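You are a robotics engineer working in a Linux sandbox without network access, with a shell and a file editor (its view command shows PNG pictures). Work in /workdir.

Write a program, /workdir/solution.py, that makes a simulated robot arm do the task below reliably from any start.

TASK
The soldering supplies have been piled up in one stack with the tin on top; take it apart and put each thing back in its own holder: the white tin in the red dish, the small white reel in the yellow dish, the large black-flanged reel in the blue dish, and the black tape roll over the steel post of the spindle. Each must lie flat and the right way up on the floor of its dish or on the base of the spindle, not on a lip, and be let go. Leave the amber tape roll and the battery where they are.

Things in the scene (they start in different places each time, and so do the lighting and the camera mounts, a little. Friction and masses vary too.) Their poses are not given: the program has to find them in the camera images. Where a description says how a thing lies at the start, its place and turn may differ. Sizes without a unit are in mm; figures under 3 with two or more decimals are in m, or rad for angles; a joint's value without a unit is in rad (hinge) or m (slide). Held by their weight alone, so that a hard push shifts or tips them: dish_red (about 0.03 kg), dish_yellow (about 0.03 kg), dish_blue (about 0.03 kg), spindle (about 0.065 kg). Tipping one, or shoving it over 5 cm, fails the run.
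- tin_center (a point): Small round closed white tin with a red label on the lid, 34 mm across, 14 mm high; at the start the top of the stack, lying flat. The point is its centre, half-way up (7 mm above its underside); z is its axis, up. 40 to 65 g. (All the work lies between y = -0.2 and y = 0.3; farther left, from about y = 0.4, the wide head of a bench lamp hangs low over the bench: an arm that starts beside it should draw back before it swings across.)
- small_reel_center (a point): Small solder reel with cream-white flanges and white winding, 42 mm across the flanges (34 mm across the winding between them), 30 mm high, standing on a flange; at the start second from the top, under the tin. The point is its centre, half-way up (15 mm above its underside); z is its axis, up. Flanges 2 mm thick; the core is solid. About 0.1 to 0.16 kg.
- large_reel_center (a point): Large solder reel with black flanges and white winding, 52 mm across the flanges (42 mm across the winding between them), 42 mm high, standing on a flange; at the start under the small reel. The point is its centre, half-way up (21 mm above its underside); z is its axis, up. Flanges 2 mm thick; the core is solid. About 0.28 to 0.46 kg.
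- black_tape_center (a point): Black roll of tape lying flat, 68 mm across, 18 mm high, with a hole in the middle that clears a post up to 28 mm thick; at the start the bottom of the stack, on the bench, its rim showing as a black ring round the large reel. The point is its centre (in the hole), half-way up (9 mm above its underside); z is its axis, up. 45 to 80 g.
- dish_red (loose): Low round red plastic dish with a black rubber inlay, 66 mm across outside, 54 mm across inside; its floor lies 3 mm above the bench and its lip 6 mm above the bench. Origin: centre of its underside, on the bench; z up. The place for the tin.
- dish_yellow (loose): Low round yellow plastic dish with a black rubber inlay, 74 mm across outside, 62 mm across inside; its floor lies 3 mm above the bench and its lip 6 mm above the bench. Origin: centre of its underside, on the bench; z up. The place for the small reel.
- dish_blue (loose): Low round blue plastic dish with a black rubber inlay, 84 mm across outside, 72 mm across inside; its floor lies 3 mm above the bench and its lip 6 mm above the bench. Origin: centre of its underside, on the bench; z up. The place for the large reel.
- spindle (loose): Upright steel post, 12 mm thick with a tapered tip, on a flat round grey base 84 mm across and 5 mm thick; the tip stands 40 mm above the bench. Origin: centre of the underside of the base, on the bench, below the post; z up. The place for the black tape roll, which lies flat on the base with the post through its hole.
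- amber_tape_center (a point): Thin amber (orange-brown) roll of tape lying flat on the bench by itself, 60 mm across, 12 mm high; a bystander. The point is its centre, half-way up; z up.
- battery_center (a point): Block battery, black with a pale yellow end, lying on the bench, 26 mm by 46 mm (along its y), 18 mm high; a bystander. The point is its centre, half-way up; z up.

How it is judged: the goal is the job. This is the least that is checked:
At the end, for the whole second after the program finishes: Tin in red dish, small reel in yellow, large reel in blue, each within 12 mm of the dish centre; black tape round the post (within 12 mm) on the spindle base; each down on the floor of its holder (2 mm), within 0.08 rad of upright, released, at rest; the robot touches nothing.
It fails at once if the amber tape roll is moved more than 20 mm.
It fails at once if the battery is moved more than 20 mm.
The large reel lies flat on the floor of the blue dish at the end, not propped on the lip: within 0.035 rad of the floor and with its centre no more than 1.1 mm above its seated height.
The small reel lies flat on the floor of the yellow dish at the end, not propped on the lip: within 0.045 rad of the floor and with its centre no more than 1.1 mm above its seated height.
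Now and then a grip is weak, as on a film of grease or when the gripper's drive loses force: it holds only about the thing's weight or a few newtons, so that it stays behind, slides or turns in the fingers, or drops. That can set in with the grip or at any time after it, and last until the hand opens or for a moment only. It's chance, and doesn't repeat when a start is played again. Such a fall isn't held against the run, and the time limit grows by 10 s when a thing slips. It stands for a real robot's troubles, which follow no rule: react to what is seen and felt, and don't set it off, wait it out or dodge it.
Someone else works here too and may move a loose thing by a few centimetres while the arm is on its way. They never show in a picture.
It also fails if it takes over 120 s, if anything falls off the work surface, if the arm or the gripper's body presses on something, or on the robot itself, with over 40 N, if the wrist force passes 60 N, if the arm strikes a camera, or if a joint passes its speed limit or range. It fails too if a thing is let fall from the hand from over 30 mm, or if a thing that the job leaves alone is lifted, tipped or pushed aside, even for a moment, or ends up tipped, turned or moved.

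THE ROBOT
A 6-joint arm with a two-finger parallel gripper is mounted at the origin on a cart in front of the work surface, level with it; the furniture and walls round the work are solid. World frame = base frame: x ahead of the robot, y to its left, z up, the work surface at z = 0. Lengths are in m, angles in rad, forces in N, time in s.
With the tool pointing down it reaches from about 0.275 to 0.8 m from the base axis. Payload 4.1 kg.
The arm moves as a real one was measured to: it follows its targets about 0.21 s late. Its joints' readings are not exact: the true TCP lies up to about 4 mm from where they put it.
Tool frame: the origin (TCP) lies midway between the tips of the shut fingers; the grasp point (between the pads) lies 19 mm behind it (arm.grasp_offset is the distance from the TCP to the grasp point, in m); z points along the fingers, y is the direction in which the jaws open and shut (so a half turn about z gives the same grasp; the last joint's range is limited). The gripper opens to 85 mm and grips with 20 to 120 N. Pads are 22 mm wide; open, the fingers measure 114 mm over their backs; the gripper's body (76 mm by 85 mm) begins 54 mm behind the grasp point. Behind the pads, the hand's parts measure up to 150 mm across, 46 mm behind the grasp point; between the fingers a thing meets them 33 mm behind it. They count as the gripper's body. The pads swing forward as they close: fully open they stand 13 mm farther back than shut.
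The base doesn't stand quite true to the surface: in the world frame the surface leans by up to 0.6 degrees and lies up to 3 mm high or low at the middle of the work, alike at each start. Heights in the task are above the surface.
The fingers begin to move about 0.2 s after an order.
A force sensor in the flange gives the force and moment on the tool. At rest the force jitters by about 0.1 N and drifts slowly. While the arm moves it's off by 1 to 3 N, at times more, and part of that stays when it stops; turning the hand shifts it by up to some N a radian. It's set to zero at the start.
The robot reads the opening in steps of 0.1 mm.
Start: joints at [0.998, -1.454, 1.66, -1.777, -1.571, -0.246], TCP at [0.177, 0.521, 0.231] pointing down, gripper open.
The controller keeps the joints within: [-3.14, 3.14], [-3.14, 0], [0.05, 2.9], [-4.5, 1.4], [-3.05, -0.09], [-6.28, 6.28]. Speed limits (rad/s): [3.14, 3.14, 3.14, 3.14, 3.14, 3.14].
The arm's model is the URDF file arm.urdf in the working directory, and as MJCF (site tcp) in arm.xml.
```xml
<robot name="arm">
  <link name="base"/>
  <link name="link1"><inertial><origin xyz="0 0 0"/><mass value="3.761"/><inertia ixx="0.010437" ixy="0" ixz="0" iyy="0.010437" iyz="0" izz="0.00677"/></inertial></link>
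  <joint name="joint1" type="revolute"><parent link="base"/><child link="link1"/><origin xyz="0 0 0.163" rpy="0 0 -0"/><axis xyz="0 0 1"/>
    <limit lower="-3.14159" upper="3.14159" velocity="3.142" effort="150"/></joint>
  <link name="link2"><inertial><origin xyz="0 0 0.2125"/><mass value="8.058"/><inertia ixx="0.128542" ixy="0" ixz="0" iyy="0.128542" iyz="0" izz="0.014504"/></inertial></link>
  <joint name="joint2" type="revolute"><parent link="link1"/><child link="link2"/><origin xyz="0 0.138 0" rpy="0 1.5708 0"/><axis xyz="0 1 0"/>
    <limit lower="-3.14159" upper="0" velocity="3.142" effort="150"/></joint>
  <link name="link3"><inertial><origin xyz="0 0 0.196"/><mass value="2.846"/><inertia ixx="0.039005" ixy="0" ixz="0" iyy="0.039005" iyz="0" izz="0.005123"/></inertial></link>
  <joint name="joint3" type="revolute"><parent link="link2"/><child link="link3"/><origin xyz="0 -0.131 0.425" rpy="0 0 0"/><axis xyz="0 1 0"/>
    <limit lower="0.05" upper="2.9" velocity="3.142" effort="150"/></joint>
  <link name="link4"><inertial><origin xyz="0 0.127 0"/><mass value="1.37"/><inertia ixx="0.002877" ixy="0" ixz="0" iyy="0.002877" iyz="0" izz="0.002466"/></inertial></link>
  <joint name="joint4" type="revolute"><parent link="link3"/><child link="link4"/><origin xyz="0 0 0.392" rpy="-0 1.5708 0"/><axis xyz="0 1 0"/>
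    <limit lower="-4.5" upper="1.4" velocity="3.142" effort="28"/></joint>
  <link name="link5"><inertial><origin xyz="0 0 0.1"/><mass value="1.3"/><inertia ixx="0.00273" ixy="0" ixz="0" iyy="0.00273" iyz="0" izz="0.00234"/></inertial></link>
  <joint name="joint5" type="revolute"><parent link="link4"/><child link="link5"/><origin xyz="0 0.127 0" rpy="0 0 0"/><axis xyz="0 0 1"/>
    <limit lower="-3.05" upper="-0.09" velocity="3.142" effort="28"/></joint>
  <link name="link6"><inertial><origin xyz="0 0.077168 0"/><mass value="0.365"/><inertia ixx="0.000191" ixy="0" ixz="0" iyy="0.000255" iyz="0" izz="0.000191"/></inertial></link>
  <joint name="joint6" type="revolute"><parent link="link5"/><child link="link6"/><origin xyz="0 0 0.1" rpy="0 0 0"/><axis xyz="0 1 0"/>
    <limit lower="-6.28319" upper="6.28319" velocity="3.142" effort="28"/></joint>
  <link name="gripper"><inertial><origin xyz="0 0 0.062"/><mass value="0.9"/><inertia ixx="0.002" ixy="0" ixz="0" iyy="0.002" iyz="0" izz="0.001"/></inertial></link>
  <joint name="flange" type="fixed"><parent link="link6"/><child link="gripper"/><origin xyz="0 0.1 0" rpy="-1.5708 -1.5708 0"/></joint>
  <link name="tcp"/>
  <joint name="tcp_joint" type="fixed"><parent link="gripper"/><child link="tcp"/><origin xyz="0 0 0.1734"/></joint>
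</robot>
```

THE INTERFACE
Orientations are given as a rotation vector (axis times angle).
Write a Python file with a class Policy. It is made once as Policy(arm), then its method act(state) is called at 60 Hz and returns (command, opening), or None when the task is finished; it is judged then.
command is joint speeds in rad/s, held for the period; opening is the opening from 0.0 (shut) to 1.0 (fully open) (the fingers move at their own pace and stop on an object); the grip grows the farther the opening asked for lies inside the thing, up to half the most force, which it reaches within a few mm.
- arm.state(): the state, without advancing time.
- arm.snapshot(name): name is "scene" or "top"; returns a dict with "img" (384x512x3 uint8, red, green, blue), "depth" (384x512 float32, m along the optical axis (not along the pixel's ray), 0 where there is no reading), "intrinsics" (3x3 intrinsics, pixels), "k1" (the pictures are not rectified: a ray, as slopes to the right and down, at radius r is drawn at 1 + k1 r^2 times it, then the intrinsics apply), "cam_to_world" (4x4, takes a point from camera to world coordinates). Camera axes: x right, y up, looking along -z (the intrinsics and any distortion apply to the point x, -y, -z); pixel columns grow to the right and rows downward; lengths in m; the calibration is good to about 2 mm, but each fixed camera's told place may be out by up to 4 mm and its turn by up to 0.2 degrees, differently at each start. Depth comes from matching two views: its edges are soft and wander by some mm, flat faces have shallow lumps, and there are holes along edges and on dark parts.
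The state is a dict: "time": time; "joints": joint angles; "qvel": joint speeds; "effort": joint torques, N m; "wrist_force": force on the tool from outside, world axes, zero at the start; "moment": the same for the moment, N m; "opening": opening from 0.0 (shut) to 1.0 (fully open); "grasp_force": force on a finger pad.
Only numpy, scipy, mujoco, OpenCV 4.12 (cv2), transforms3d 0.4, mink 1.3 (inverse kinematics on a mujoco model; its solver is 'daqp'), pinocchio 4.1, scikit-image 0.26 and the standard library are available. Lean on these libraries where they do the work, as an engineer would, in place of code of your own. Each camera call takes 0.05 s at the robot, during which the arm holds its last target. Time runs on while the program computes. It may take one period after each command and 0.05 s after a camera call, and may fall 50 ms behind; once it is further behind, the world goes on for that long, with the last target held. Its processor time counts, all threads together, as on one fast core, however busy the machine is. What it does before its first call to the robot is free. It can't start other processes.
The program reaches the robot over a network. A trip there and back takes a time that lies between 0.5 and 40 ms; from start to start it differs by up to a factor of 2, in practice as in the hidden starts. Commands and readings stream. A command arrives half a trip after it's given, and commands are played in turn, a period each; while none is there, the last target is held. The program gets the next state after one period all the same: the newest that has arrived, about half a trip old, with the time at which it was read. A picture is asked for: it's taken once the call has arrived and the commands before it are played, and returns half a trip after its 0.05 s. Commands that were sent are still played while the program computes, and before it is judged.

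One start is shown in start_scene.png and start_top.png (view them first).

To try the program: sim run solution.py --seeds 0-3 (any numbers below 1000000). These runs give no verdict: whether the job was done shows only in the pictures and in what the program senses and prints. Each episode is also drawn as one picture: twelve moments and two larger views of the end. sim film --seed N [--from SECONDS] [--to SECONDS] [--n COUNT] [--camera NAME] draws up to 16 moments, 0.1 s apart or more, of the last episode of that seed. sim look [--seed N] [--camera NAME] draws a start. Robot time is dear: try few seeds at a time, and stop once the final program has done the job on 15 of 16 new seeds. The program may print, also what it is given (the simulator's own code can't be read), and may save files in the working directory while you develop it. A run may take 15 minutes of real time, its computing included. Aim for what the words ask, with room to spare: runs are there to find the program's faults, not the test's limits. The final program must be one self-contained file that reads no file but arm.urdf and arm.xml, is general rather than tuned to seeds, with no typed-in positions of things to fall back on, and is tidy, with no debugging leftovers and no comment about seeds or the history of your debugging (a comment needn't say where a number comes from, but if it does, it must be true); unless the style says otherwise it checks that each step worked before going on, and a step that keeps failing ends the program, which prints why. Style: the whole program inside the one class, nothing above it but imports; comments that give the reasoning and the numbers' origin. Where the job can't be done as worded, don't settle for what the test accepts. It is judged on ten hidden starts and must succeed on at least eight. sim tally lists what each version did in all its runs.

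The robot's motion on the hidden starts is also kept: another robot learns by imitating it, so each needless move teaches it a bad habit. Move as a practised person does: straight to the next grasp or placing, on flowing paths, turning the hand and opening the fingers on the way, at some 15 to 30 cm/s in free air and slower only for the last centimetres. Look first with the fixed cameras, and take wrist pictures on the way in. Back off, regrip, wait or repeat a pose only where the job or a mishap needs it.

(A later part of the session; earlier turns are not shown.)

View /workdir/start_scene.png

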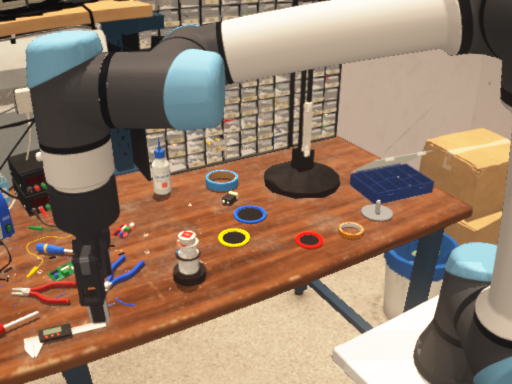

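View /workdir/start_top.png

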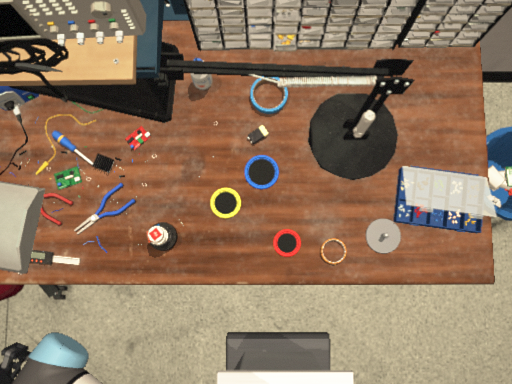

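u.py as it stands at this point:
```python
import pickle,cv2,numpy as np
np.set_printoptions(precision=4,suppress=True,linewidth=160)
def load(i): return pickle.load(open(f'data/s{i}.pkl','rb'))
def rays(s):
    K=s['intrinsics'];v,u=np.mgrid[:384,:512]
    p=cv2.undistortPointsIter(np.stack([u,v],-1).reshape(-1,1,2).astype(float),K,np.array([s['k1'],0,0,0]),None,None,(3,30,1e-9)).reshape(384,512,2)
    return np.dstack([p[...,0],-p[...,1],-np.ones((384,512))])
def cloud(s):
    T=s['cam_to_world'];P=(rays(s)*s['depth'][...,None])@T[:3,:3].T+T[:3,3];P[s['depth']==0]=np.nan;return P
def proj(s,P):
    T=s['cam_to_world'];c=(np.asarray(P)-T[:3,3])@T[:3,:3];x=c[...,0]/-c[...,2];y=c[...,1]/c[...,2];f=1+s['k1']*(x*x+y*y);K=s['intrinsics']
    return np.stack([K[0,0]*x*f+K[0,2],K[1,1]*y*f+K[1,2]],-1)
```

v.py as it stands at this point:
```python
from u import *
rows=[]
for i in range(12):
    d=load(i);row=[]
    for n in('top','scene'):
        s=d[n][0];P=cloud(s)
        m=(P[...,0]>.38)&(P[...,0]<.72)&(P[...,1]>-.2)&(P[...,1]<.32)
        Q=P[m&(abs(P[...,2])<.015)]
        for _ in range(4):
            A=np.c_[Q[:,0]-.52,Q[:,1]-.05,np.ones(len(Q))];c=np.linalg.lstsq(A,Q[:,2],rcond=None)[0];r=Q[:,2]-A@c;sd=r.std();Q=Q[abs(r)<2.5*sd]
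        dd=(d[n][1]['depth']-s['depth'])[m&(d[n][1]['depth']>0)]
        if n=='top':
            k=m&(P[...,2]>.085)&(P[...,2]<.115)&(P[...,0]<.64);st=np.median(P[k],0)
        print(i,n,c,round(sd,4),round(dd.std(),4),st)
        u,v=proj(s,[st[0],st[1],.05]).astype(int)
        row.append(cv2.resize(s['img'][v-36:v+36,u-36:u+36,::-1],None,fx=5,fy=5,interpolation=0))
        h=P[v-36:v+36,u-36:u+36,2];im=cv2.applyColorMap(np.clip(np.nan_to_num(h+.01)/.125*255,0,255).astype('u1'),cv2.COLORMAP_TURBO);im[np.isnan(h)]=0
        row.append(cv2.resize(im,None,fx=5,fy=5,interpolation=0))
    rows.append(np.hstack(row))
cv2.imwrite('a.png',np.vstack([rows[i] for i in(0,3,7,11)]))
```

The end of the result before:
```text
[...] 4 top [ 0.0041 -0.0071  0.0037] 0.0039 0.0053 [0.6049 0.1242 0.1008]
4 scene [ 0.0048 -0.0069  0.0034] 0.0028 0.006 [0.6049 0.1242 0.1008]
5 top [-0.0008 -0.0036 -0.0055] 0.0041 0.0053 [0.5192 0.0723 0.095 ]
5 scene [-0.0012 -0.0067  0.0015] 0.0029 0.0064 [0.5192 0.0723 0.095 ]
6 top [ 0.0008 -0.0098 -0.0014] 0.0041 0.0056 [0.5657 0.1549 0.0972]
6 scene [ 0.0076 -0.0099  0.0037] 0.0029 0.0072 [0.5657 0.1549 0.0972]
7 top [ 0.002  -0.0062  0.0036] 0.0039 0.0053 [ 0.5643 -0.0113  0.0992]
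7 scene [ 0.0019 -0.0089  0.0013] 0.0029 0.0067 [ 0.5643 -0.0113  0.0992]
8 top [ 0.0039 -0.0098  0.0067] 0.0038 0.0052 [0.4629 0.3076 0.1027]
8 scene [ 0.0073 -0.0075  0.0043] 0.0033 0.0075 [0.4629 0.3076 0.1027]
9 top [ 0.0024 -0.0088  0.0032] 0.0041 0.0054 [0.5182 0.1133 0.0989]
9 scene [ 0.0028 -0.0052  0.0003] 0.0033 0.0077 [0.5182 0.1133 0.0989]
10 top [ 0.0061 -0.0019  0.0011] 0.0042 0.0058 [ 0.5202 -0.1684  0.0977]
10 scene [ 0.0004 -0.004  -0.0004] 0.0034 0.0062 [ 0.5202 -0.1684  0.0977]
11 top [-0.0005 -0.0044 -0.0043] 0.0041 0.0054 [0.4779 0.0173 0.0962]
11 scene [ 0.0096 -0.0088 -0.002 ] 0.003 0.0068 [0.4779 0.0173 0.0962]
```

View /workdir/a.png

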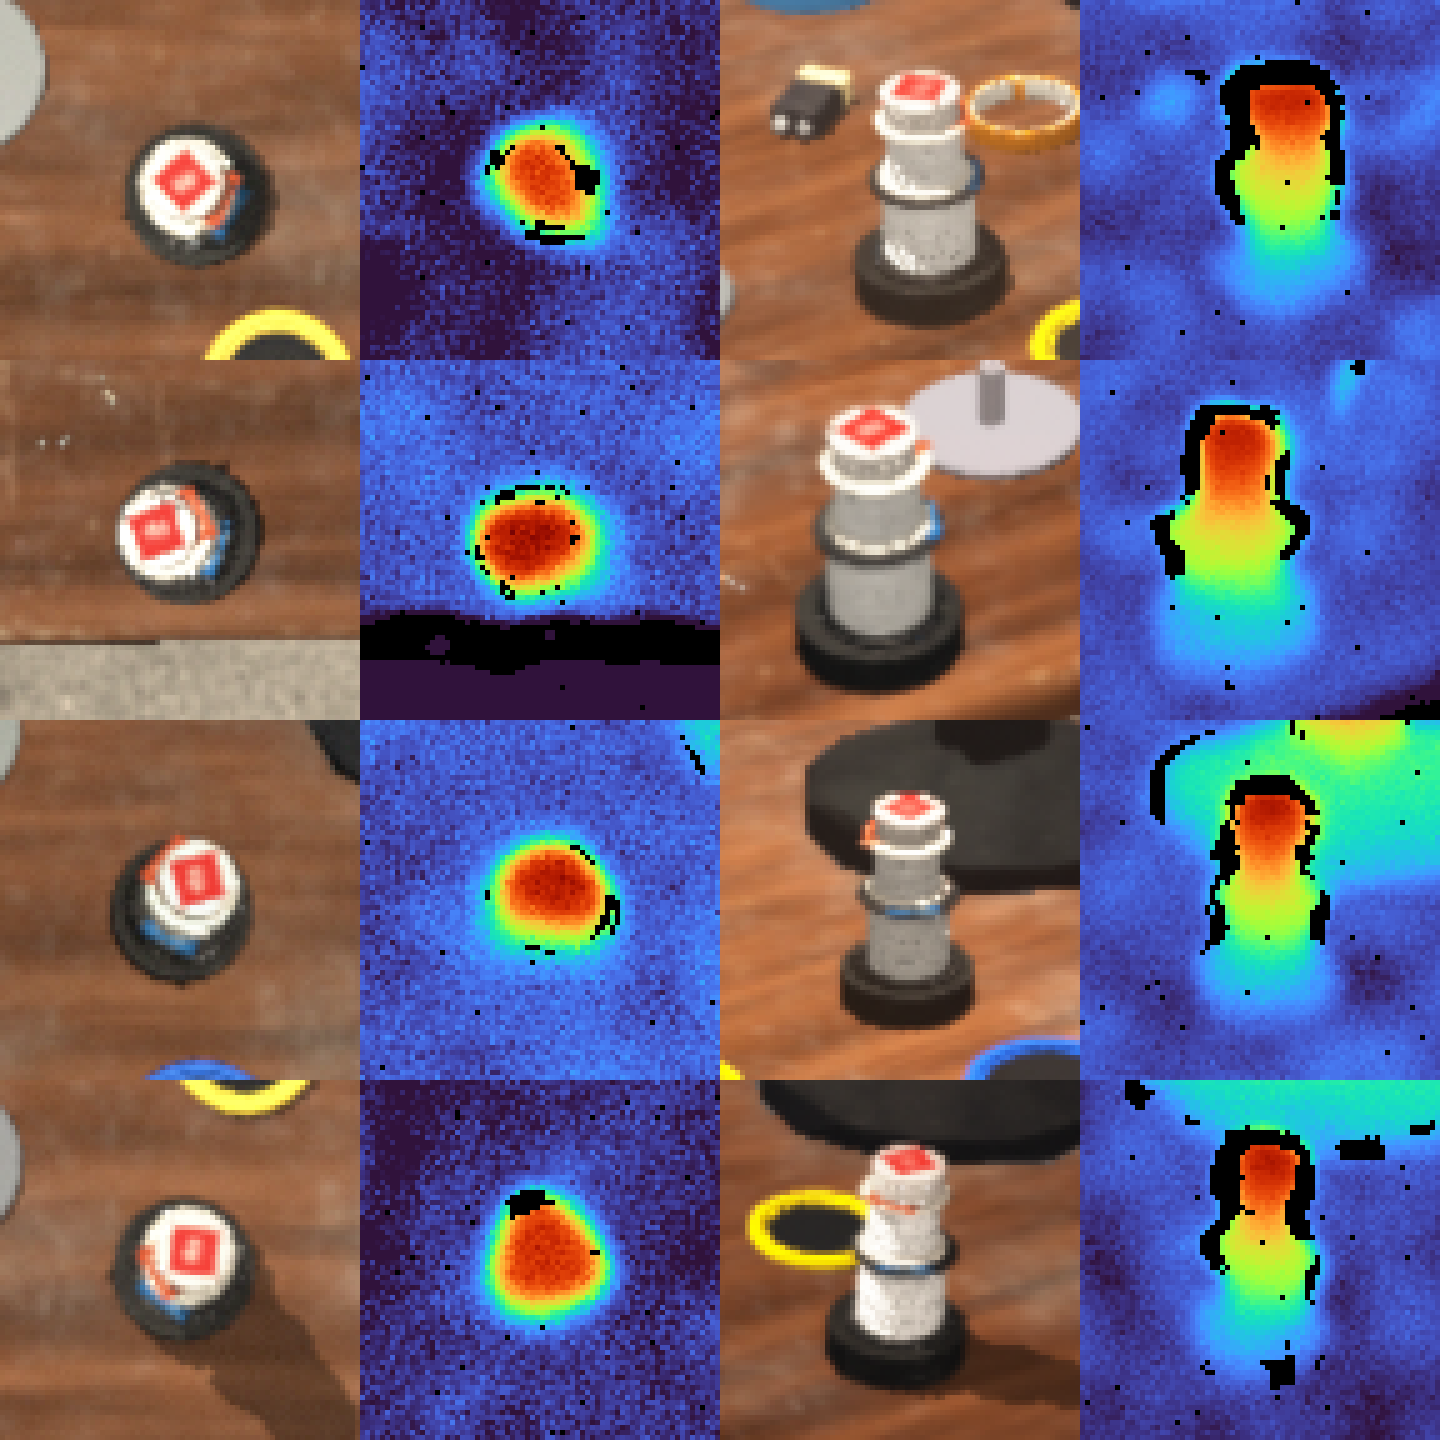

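```bash
cd /workdir; cat > v.py <<'E'
from u import *
d=load(7)
P=cloud(d['top'][0]).reshape(-1,3);P=P[~np.isnan(P[:,0])]
ys=np.arange(.64,-.4,-.04)
print('     ',' '.join('%4d'%round(y*100) for y in ys))
for x in np.arange(.84,.24,-.04):
    print('%4d:'%round(x*100),' '.join('%4d'%(np.percentile(P[k,2],97)*100) if (k:=(abs(P[:,0]-x)<.02)&(abs(P[:,1]-y)<.02)).sum()>5 else '    ' for y in ys))
import mujoco
m=mujoco.MjModel.from_xml_path('arm.xml');D=mujoco.MjData(m);D.qpos[:]=d['st']['joints'];mujoco.mj_forward(m,D);print(D.site_xpos,D.site_xmat.reshape(3,3),D.xpos)
E
python3 v.py
cat > draft.py <<'E'
import numpy as np, cv2, mujoco, pickle
from scipy.spatial.transform import Rotation as Rot
class Policy:
    def __init__(s, arm):
        cv2.setNumThreads(0)
        s.arm=arm; s.m=mujoco.MjModel.from_xml_path('arm.xml'); s.d=mujoco.MjData(s.m); s.g=s.job(); s.op=1.; s.log=[]; s.pics=[]; s.q=None; s.tag=''
    def fk(s,q):
        s.d.qpos[:]=q; mujoco.mj_kinematics(s.m,s.d); mujoco.mj_comPos(s.m,s.d); return s.d.site_xpos[0].copy(), s.d.site_xmat[0].reshape(3,3).copy()
    def act(s,st):
        s.st=st
        if s.q is None:
            s.q=st['joints'].copy(); s.p,R=s.fk(s.q); s.yaw=np.arctan2(R[1,1],R[0,1])
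        try: next(s.g)
        except StopIteration:
            pickle.dump((s.log,s.pics),open('data/draft.pkl','wb')); return None
        y=np.array([np.cos(s.yaw),np.sin(s.yaw),0]); z=np.array([0,0,-1.]); Rt=np.c_[np.cross(y,z),y,z]; q=s.q.copy(); J=np.zeros((6,6))
        for _ in range(2):
            p,R=s.fk(q); mujoco.mj_jacSite(s.m,s.d,J[:3],J[3:],0); q+=np.linalg.solve(J,np.r_[s.p-p,Rot.from_matrix(Rt@R.T).as_rotvec()])
        v=np.clip((q-s.q)*60,-2.5,2.5); s.q=s.q+v/60
        s.log.append((s.tag,np.r_[st['time'],s.p,s.fk(st['joints'])[0],st['wrist_force'],st['moment'],st['opening']*85,st['grasp_force'],s.op*85]))
        return v,s.op
    def mv(s,p,v=.2,yaw=None):
        p0=s.p.copy();y0=s.yaw;yaw=y0 if yaw is None else yaw;p=np.array(p);n=int(60*max(.5,1.5*np.linalg.norm(p-p0)/v))
        for i in range(1,n+1):
            u=i/n;u=u*u*(3-2*u);s.p=p0+(p-p0)*u;s.yaw=y0+(yaw-y0)*u;yield
    def wait(s,t):
        for _ in range(int(t*60)): yield
    def snap(s,tag):
        d={n:s.arm.snapshot(n) for n in('top','scene')};d['tag']=tag;d['st']=s.st;s.pics.append(d);return d
    def find(s,sn,f,z,r0,r1):
        X,Y=np.meshgrid(np.arange(.33,.68,.001),np.arange(-.25,.35,.001),indexing='ij');P=np.dstack([X,Y,X*0+z])
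        T=sn['cam_to_world'];c=(P-T[:3,3])@T[:3,:3];x=c[...,0]/-c[...,2];y=c[...,1]/c[...,2];k=1+sn['k1']*(x*x+y*y);K=sn['intrinsics']
        im=cv2.remap(sn['img'],(K[0,0]*x*k+K[0,2]).astype('f4'),(K[1,1]*y*k+K[1,2]).astype('f4'),1).astype('f4')
        m=f(*im.transpose(2,0,1)).astype('f4');r=np.hypot(*np.mgrid[-50:51,-50:51]);t=np.where((r>=r0)&(r<r1),1,np.where(r<r1+5,-1,0)).astype('f4')
        sc=cv2.filter2D(m,-1,t);i=np.unravel_index(sc.argmax(),sc.shape);return P[i][:2]
    def job(s):
        t=s.snap('start')['top']
        red=lambda r,g,b:(r>2.4*g)&(r>120)&(g<b*1.25)
        H=[s.find(t,red,.005,23,33),s.find(t,lambda r,g,b:(g>1.5*b)&(g>.85*r),.005,27,37),s.find(t,lambda r,g,b:b>1.6*r,.005,32,42),s.find(t,lambda r,g,b:(b>.75*r)&(r>90),.005,0,42)]
        S=s.find(t,lambda r,g,b:(r>1.6*g)&(r>180)&(g<b*1.2),.104,0,11);print(H,S)
        a=np.arctan2(S[1]-.61,S[0]+.32)+np.pi/2;yaw=s.yaw+(a-s.yaw+np.pi/2)%np.pi-np.pi/2
        yield from s.mv([.27,.28,.2],yaw=yaw)
        for i,(zb,g,w,fl) in enumerate([(.09,.004,34,.003),(.06,.006,42,.003),(.018,.008,52,.003),(0,-.002,68,.005)]):
            s.tag='go%d'%i;s.op=1.
            yield from s.mv([*S,.14]);yield from s.wait(.3);s.snap('over%d'%i)
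            yield from s.mv([*S,zb+g]);yield from s.wait(.3);s.snap('pre%d'%i)
            s.tag='close%d'%i;s.op=(w-10)/85;yield from s.wait(1.2);s.snap('grip%d'%i)
            s.tag='lift%d'%i;yield from s.mv([*S,.14]);yield from s.mv([*H[i],.14]);yield from s.mv([*H[i],g+.055]);yield from s.wait(.3);s.snap('hover%d'%i)
            s.tag='down%d'%i;yield from s.mv([*H[i],g+fl+.008]);yield from s.wait(.3);f0=s.st['wrist_force'][2]
            s.tag='touch%d'%i
            while s.st['wrist_force'][2]-f0<3 and s.p[2]>g-.01:
                s.p[2]-=.012/60;yield
            s.p[2]=s.fk(s.st['joints'])[0][2];print(i,'floor',s.p[2]-g-fl,s.st['opening']*85,s.st['grasp_force'])
            yield from s.wait(.5);s.tag='open%d'%i;s.op=min(1,(w+20)/85);yield from s.wait(.7);s.snap('put%d'%i)
            yield from s.mv([*H[i],.14])
        yield from s.mv([.27,.28,.2]);yield from s.wait(.3);s.snap('end')
E
sim run draft.py --seeds 0; ls pics
```

```text
        64   60   56   52   48   44   40   36   32   28   24   20   16   12    8    4    0   -4   -8  -12  -16  -20  -24  -28  -32  -36
  84:                                                     44   10    3    1    4    4    8   18    2    2    4   17        23    5    1
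  80:    6    7    2    2    4                            52    1    2    2   12    2    3    4    2    4   15   13   32    8    4    1
  76:    1    1    1    0    2    2    2   61   63   62   62   43   41    2   41    9   31    1    3    4   33   42   24   12    1    1
  72:    1    0    2    1   40   55   64   64   63   64   56   44   43   43   44   44   45   45   45   46   46   46    6    3    1    1
  68:    1    0    1    1    0   54   55   54   52   52   51    0    0    2    1    1    0    1   45   46   47   45    4    2    1    1
  64:    1    1    0    1    1    2    1    0    0    1    0    0    0    1    1    0    0    0    2    3    4    4    4    3    4    4
  60:    2    2    1    1    0    1    1    0    0    0    0    0    0    1    0    0    8    6    0    2    3    3    1    8    8    7
  56:              3    1    0    1    0    1    0    1    1    0    0    1    0    1   10   10    1    1    0    1    1   11   11   11
  52:              3    1    0   49   49    0    0    1    0    0    1    1    0    0    1    1    1    1    1    1    0   11   11   11
  48:              3    0    0   51   51    0    0    0    1    1    0    0    0    0    1    1    1    1    1    1    1    1    1    2
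  44:         1    3    0    0   51   51    0    0    0    0    0    0    0    1    0    1    1    1    1    0    0    1    1    0    1
  40:         3    3    0    0   51    0    0    0    1    0    0    0    0    0    0    0    0    0    0    0    0    1    0    1    1
  36:    2    1    0    0    0    0    0    0    0    1    0    0    0    0    0    0    0    0    0    0    0    0    1    0    0    0
  32:  -70  -50  -70  -71  -71  -71  -71  -71  -70  -71  -69  -70  -71  -71  -71  -71  -70  -72  -71  -72  -72  -72  -72  -71  -72  -70
  28:  -73  -73  -73  -74  -73  -73   47   54   54  -73  -73  -73  -73  -73  -72  -74  -74  -73  -73  -73  -73  -74  -72  -72  -73  -74
[[0.1765 0.5209 0.2313]] [[ 0.321   0.9471  0.    ]
 [ 0.9471 -0.321   0.    ]
 [ 0.      0.     -1.    ]] [[ 0.      0.      0.    ]
 [ 0.      0.      0.163 ]
 [-0.116   0.0748  0.163 ]
 [ 0.0211  0.0456  0.5851]
 [ 0.2291  0.368   0.5047]
 [ 0.1223  0.4368  0.5047]
 [ 0.1765  0.5209  0.5047]
 [ 0.1765  0.5209  0.4047]]
seed 0: ran (51.06 s, 0.06 s of it while the program computed)
  peaks (forces smoothed over 0.04 s; joint_speed as a share of its limit): {'wrist_N': 19.82, 'joint_speed': 0.46}
  printed:
    [array([ 0.476, -0.109]), array([0.417, 0.103]), array([0.481, 0.006]), array([0.569, 0.258])] [0.506 0.144]
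    0 floor 0.0020309849491424786 30.711475409836066 61.30509097551112
    1 floor 0.0007830768685405743 36.80081967213115 61.01165001571644
    2 floor 0.001491782902142312 47.25860655737706 62.50420121708885
    3 floor 0.0004258777515279725 64.6 67.25428901554551
seed 0 drawn, picture: /workdir/pics/film_21_0.png
1 run
film_21_0.png
```

View /workdir/pics/film_21_0.png

```bash
cd /workdir; cp data/draft.pkl data/draft0.pkl; cat > v.py <<'E'
from u import *
np.set_printoptions(precision=2)
log,pics=pickle.load(open('data/draft0.pkl','rb'))
def show(tag,step,a=0,b=None):
    L=np.array([l for t,l in log if t==tag])[a:b:step];L[:,1:7]*=1000;print(tag);print(L[:,[0,3,6,7,8,9,10,11,12,13,14]])
show('close0',3);show('close2',3);show('lift2',10);show('touch2',2,-16);show('open2',3);show('close3',4)
rows=[]
for n in('scene','top'):
  for k in range(4):
    row=[]
    for j in range(5):
        d=pics[1+5*k+j];c=[.506,.144,.06] if j<3 else [*[(0.476,-0.109),(0.417,0.103),(0.481,0.006),(0.569,0.258)][k],.04]
        if n=='top' and j not in(0,3):continue
        u,v=proj(d[n],c).astype(int)
        row.append(cv2.resize(d[n]['img'][v-50:v+50,u-50:u+50,::-1],(250,250),interpolation=2) if n=='scene' else d[n]['img'][90:340,130:380,::-1])
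    rows.append(np.hstack(row))
cv2.imwrite('a.png',np.hstack([np.vstack(rows[:4]),np.vstack(rows[4:])]))
E
python3 v.py
```

View /workdir/a.png

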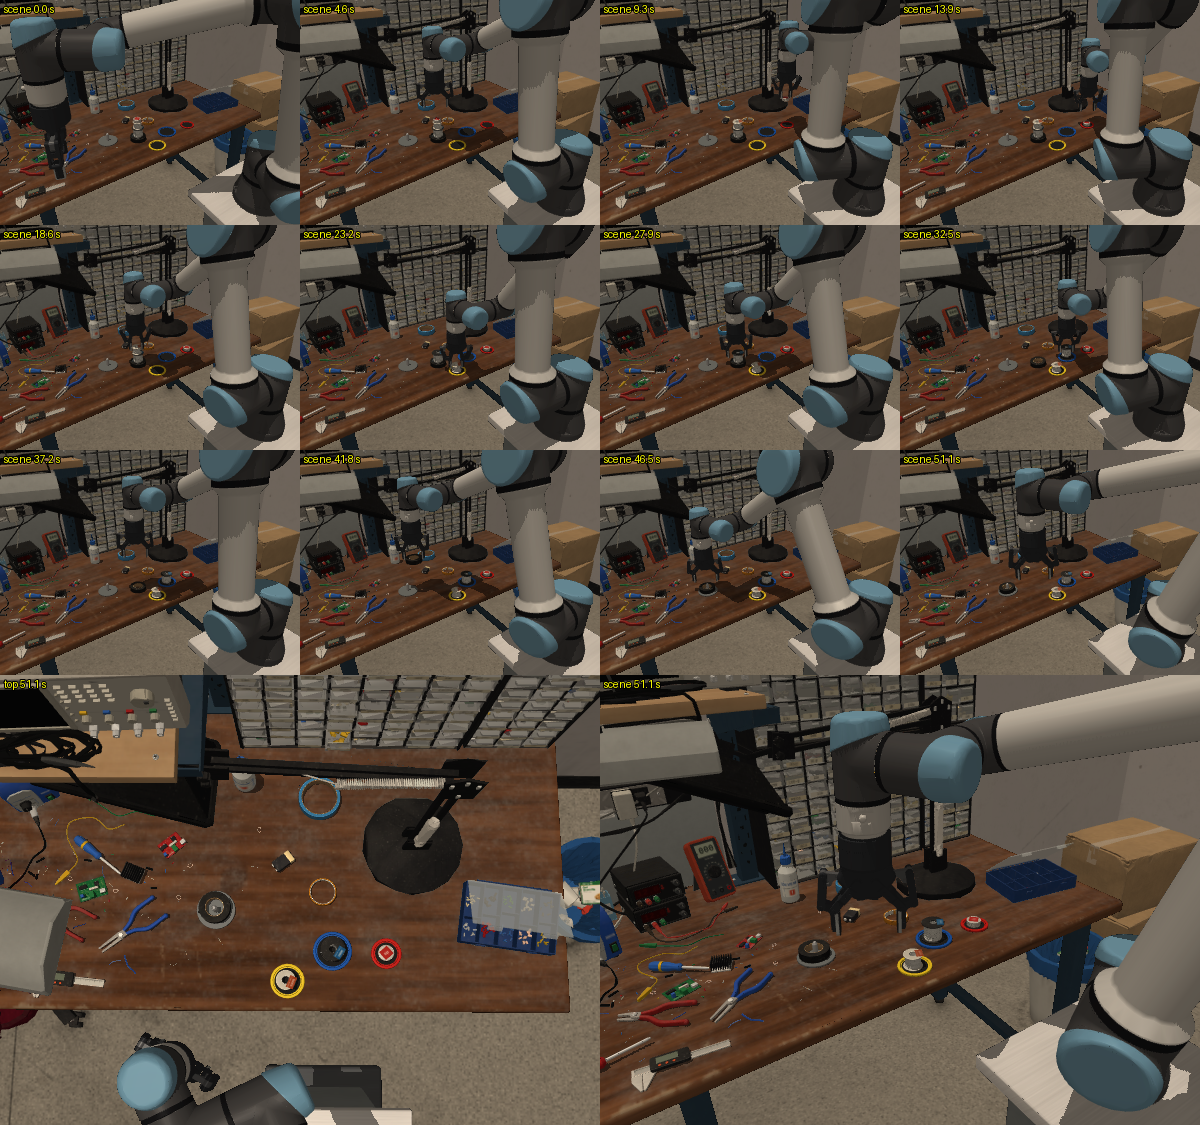

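```text
close0
[[  5.46  94.    95.56 -10.2   -5.88   0.09  -0.19   0.34  -0.03  84.99   0.  ]
 [  5.64  94.    94.29  -9.93  -5.34  -0.05  -0.18   0.34  -0.03  84.99   0.  ]
 [  5.69  94.    94.19  -9.91  -5.5    0.14  -0.18   0.34  -0.03  84.99   0.  ]
 [  5.74  94.    94.12  -9.48  -5.39   0.2   -0.18   0.34  -0.03  84.99   0.  ]
 [  5.79  94.    94.07  -9.66  -5.8    0.43  -0.19   0.35  -0.03  84.99   0.  ]
 [  5.84  94.    94.06  -9.4   -5.62   0.01  -0.18   0.34  -0.03  81.54   0.  ]
 [  5.89  94.    94.03 -10.15  -5.44   0.09  -0.18   0.34  -0.03  75.06   0.  ]
 [  5.94  94.    94.02  -9.82  -5.34  -0.21  -0.18   0.34  -0.02  68.31   0.  ]
 [  5.99  94.    94.01  -9.74  -4.98  -0.29  -0.18   0.34  -0.03  61.16   0.  ]
 [  6.04  94.    94.01  -9.7   -5.53   0.11  -0.18   0.33  -0.03  53.88   0.  ]
 [  6.09  94.    94.01  -9.64  -5.6    0.06  -0.18   0.35  -0.03  46.33   0.  ]
 [  6.14  94.    94.01  -9.83  -5.3    0.24  -0.17   0.34  -0.03  38.52   0.  ]
 [  6.19  94.    94.16 -12.68  -6.55  15.19  -0.37   1.24  -0.02  31.11  61.76]
 [  6.24  94.    94.41 -10.61  -5.     5.89  -0.16   0.54  -0.02  30.71  59.02]
 [  6.29  94.    94.42 -10.42  -5.84   5.58  -0.16   0.52  -0.03  30.71  59.03]
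 [  6.34  94.    94.42 -10.1   -5.55   5.42  -0.17   0.51  -0.03  30.71  59.03]
 [  6.39  94.    94.43 -10.27  -5.77   5.69  -0.17   0.52  -0.03  30.71  59.04]
 [  6.44  94.    94.43 -10.4   -5.3    5.46  -0.16   0.51  -0.03  30.71  59.04]
 [  6.49  94.    94.43 -10.08  -5.46   5.37  -0.16   0.51  -0.03  30.71  59.04]
 [  6.54  94.    94.43 -10.3   -5.33   5.63  -0.17   0.51  -0.02  30.71  59.04]
 [  6.59  94.    94.43 -10.22  -5.28   5.41  -0.16   0.52  -0.03  30.71  59.05]
 [  6.64  94.    94.43 -10.12  -5.65   5.76  -0.16   0.51  -0.03  30.71  59.05]
 [  6.69  94.    94.43 -10.36  -5.47   5.67  -0.17   0.51  -0.03  30.71  59.05]
 [  6.74  94.    94.43 -10.33  -5.31   5.55  -0.16   0.51  -0.03  30.71  59.05]]
close2
[[ 27.39  26.    27.71  -9.95  -5.15  -0.52  -0.17   0.33  -0.03  84.99   0.  ]
 [ 27.58  26.    26.29  -9.7   -5.2    0.44  -0.17   0.35  -0.03  84.99   0.  ]
 [ 27.63  26.    26.18  -9.82  -4.91   0.34  -0.17   0.35  -0.03  84.99   0.  ]
 [ 27.68  26.    26.11  -9.86  -5.19  -0.07  -0.18   0.35  -0.03  84.99   0.  ]
 [ 27.73  26.    26.07  -9.95  -5.06   0.29  -0.18   0.35  -0.03  84.99   0.  ]
 [ 27.78  26.    26.06  -9.83  -4.91   0.21  -0.17   0.34  -0.02  81.54   0.  ]
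 [ 27.83  26.    26.03 -10.31  -5.     0.1   -0.17   0.35  -0.03  75.06   0.  ]
 [ 27.88  26.    26.03  -9.99  -5.16  -0.01  -0.17   0.35  -0.04  68.31   0.  ]
 [ 27.93  26.    26.02 -10.23  -5.35   0.54  -0.17   0.35  -0.03  61.16   0.  ]
 [ 27.98  26.    26.04 -10.61  -5.79   0.47  -0.27   0.42  -0.03  53.88   0.21]
 [ 28.03  26.    26.34 -13.04  -5.41  15.37  -0.33   1.28  -0.03  47.79  59.7 ]
 [ 28.08  26.    26.59 -12.69  -5.65  11.08  -0.32   1.22  -0.03  47.39  59.69]
 [ 28.13  26.    26.61 -13.09  -5.45  10.88  -0.33   1.15  -0.02  47.39  59.74]
 [ 28.18  26.    26.61 -12.78  -5.69  10.7   -0.33   1.13  -0.03  47.39  59.77]
 [ 28.23  26.    26.61 -12.72  -5.74  10.51  -0.33   1.14  -0.03  47.39  59.78]
 [ 28.28  26.    26.6  -13.14  -5.48  10.87  -0.32   1.14  -0.03  47.39  59.78]
 [ 28.33  26.    26.61 -12.63  -5.54  10.46  -0.32   1.14  -0.03  47.39  59.78]
 [ 28.38  26.    26.61 -12.85  -5.74  10.66  -0.33   1.13  -0.03  47.39  59.79]
 [ 28.43  26.    26.61 -12.9   -5.38  10.45  -0.32   1.14  -0.03  47.39  59.78]
 [ 28.48  26.    26.61 -12.78  -5.68  10.87  -0.32   1.13  -0.03  47.39  59.79]
 [ 28.53  26.    26.6  -12.63  -5.45  10.9   -0.32   1.14  -0.03  47.39  59.79]
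 [ 28.58  26.    26.61 -12.7   -5.38  10.55  -0.32   1.13  -0.03  47.39  59.79]
 [ 28.63  26.    26.6  -12.7   -5.65  10.73  -0.32   1.14  -0.03  47.39  59.78]
 [ 28.68  26.    26.61 -13.05  -5.61  10.49  -0.32   1.14  -0.03  47.39  59.78]]
lift2
[[ 28.73  26.13  26.61 -12.77  -5.43  10.45  -0.32   1.13  -0.03  47.39  59.79]
 [ 29.03  39.62  26.9   -9.22  -5.2   -1.91  -0.18   0.21  -0.03  47.26  61.78]
 [ 29.2   68.07  35.02  -9.88  -6.54  -4.43  -0.19   0.33  -0.03  47.26  62.06]
 [ 29.37 101.16  57.22  -9.93  -6.14  -3.52  -0.18   0.33  -0.03  47.26  62.06]
 [ 29.53 128.57  87.2  -10.31  -3.1   -5.57  -0.17   0.33  -0.04  47.26  62.07]
 [ 29.7  140.   115.76  -9.06  -5.39  -4.59  -0.19   0.32  -0.03  47.26  62.07]
 [ 29.87 140.   133.05  -9.96  -4.87  -3.25  -0.12   0.32  -0.04  47.26  62.07]
 [ 30.03 140.   138.23  -9.69  -4.97  -3.59  -0.07   0.31  -0.02  47.26  62.07]
 [ 30.2  140.   139.43  -9.87  -5.23  -3.28  -0.08   0.32  -0.03  47.26  62.07]
 [ 30.37 140.   139.72  -9.55  -4.88  -4.28  -0.14   0.32  -0.03  47.26  62.07]
 [ 30.53 140.   139.79  -9.76  -6.02  -2.56  -0.21   0.34  -0.03  47.26  62.07]
 [ 30.7  140.   139.79 -10.59  -5.01  -3.45  -0.27   0.33  -0.03  47.26  62.07]
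 [ 30.87 131.55 139.76 -10.42  -5.74  -2.97  -0.32   0.37  -0.03  47.26  62.07]
 [ 31.03 101.5  133.83 -10.28  -5.72  -2.86  -0.23   0.34  -0.03  47.26  62.07]
 [ 31.2   71.45 111.86  -9.94  -5.14  -2.39  -0.2    0.33  -0.03  47.26  62.07]
 [ 31.37  63.    83.86 -10.62  -5.52  -4.19  -0.19   0.33  -0.03  47.26  62.06]
 [ 31.53  63.    68.11  -9.39  -5.11  -3.17  -0.18   0.33  -0.03  47.26  62.07]]
touch2
[[ 33.56  12.49  12.44 -10.27  -4.92   5.22  -0.1    0.57  -0.03  47.26  62.36]
 [ 33.59  12.49  12.46  -9.49  -4.5    3.64  -0.13   0.37  -0.04  47.26  62.3 ]
 [ 33.62  12.49  12.49  -9.37  -4.42   2.24  -0.17   0.22  -0.04  47.26  62.27]
 [ 33.66  12.49  12.52  -8.96  -5.2    1.44  -0.19   0.13  -0.04  47.26  62.25]
 [ 33.69  12.49  12.54  -8.83  -4.8    0.87  -0.21   0.07  -0.03  47.26  62.24]
 [ 33.73  12.49  12.55  -8.72  -5.03   1.31  -0.2    0.07  -0.03  47.26  62.23]
 [ 33.76  12.49  12.55  -8.71  -5.08   0.81  -0.21   0.07  -0.03  47.26  62.23]
 [ 33.79  12.49  12.55  -8.74  -5.34   0.82  -0.21   0.09  -0.02  47.26  62.22]]
open2
[[ 33.83  12.49  12.56  -8.39  -5.23   0.67  -0.22   0.08  -0.03  47.26  62.22]
 [ 33.88  12.49  12.56  -8.66  -5.37   0.19  -0.22   0.1   -0.03  47.26  62.22]
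 [ 33.92  12.49  12.56  -8.68  -4.96   0.69  -0.22   0.1   -0.02  47.26  62.22]
 [ 33.98  12.49  12.56  -8.69  -5.54   0.16  -0.22   0.1   -0.02  47.26  62.21]
 [ 34.02  12.49  12.56  -9.    -5.45   0.13  -0.22   0.09  -0.02  47.26  62.21]
 [ 34.08  12.49  12.47  -9.86  -5.07   0.21  -0.17   0.35  -0.03  50.83   0.03]
 [ 34.12  12.49  12.48  -9.79  -5.28   0.27  -0.17   0.35  -0.03  57.85   0.  ]
 [ 34.17  12.49  12.49  -9.86  -5.09   0.63  -0.17   0.34  -0.03  65.13   0.  ]
 [ 34.23  12.49  12.49  -9.65  -5.36   0.35  -0.17   0.35  -0.03  71.35   0.  ]
 [ 34.27  12.49  12.5   -9.61  -5.45   0.23  -0.17   0.34  -0.03  72.01   0.  ]
 [ 34.33  12.49  12.49  -9.98  -5.13   0.01  -0.18   0.35  -0.04  72.01   0.  ]
 [ 34.38  12.49  12.49  -9.65  -5.08   0.02  -0.17   0.34  -0.03  72.01   0.  ]
 [ 34.42  12.49  12.49  -9.72  -5.27   0.07  -0.17   0.34  -0.03  72.01   0.  ]
 [ 34.48  12.49  12.5   -9.85  -5.03   0.12  -0.18   0.33  -0.03  72.01   0.  ]
 [ 34.52  12.61  12.49  -9.8   -5.19   0.46  -0.17   0.34  -0.03  72.01   0.  ]
 [ 34.71  14.29  12.49  -9.75  -5.28   0.18  -0.17   0.34  -0.03  72.01   0.  ]
 [ 34.76  17.79  12.51  -9.47  -5.11   0.11  -0.17   0.34  -0.03  72.01   0.  ]
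 [ 34.81  22.89  12.74  -9.44  -5.02  -0.21  -0.18   0.34  -0.03  72.01   0.  ]
 [ 34.86  29.36  13.58  -9.84  -4.44  -0.32  -0.17   0.33  -0.03  72.01   0.  ]
 [ 34.91  36.99  15.39 -10.32  -4.76  -0.67  -0.18   0.34  -0.03  72.01   0.  ]
 [ 34.96  45.55  18.33  -9.93  -5.94  -1.07  -0.16   0.34  -0.03  72.01   0.  ]
 [ 35.01  54.81  22.51  -9.55  -5.42  -1.82  -0.16   0.34  -0.03  72.01   0.  ]
 [ 35.06  64.56  27.87  -9.74  -5.74  -1.58  -0.17   0.33  -0.03  72.01   0.  ]
 [ 35.11  74.57  34.35  -8.65  -5.75  -0.92  -0.17   0.34  -0.03  72.01   0.  ]
 [ 35.16  84.61  41.79  -8.69  -6.43  -0.87  -0.17   0.35  -0.02  72.01   0.  ]
 [ 35.21  94.47  50.    -9.6   -5.31  -0.05  -0.17   0.33  -0.03  72.01   0.  ]
 [ 35.26 103.92  58.82  -9.83  -6.98   0.41  -0.18   0.33  -0.03  72.01   0.  ]
 [ 35.31 112.74  68.04 -11.5   -5.25   1.83  -0.17   0.34  -0.04  72.01   0.  ]
 [ 35.36 120.7   77.46  -9.99  -5.62   0.83  -0.17   0.34  -0.03  72.01   0.  ]
 [ 35.41 127.59  86.85 -10.26  -4.99  -0.99  -0.18   0.34  -0.03  72.01   0.  ]
 [ 35.46 133.17  96.   -10.93  -6.56   0.54  -0.18   0.35  -0.03  72.01   0.  ]
 [ 35.51 137.23 104.71 -10.24  -5.97   1.21  -0.18   0.33  -0.03  72.01   0.  ]
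 [ 35.56 139.54 112.72  -9.03  -6.47   0.6   -0.17   0.34  -0.03  72.01   0.  ]]
close3
[[ 38.45  -2.    -0.51  -9.78  -5.17  -0.04  -0.18   0.34  -0.03  84.99   0.  ]
 [ 38.65  -2.    -1.76  -9.75  -5.08  -0.2   -0.17   0.35  -0.04  84.99   0.  ]
 [ 38.72  -2.    -1.87  -9.89  -4.86   0.45  -0.17   0.34  -0.03  84.99   0.  ]
 [ 38.78  -2.    -1.93  -9.59  -5.32   0.22  -0.17   0.34  -0.03  84.99   0.  ]
 [ 38.85  -2.    -1.96  -9.65  -5.3   -0.22  -0.17   0.34  -0.03  79.43   0.  ]
 [ 38.92  -2.    -1.97  -9.88  -5.03   0.43  -0.2    0.38  -0.03  70.56   0.13]
 [ 38.98  -2.    -1.3  -12.77  -4.41  11.38  -0.2    1.23  -0.04  64.73  62.8 ]
 [ 39.05  -2.    -1.29 -11.36  -4.77  11.75  -0.24   0.85  -0.03  64.73  63.62]
 [ 39.12  -2.    -1.29 -11.54  -4.82  11.34  -0.24   0.85  -0.03  64.73  63.63]
 [ 39.18  -2.    -1.29 -11.54  -4.87  11.56  -0.24   0.85  -0.04  64.73  63.63]
 [ 39.25  -2.    -1.29 -11.65  -4.7   11.57  -0.24   0.85  -0.03  64.73  63.63]
 [ 39.32  -2.    -1.28 -11.7   -4.73  11.54  -0.23   0.86  -0.04  64.73  63.63]
 [ 39.38  -2.    -1.29 -11.3   -4.89  11.34  -0.24   0.86  -0.03  64.73  63.63]
 [ 39.45  -2.    -1.29 -11.78  -4.81  11.35  -0.24   0.86  -0.04  64.73  63.63]
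 [ 39.52  -2.    -1.29 -11.81  -4.58  11.36  -0.24   0.85  -0.04  64.73  63.63]
 [ 39.58  -2.    -1.29 -11.81  -4.72  11.49  -0.23   0.86  -0.04  64.73  63.63]
 [ 39.65  -2.    -1.29 -11.85  -4.74  11.28  -0.24   0.85  -0.04  64.73  63.63]
 [ 39.72  -2.    -1.29 -11.78  -4.73  11.52  -0.24   0.85  -0.04  64.73  63.63]]
```

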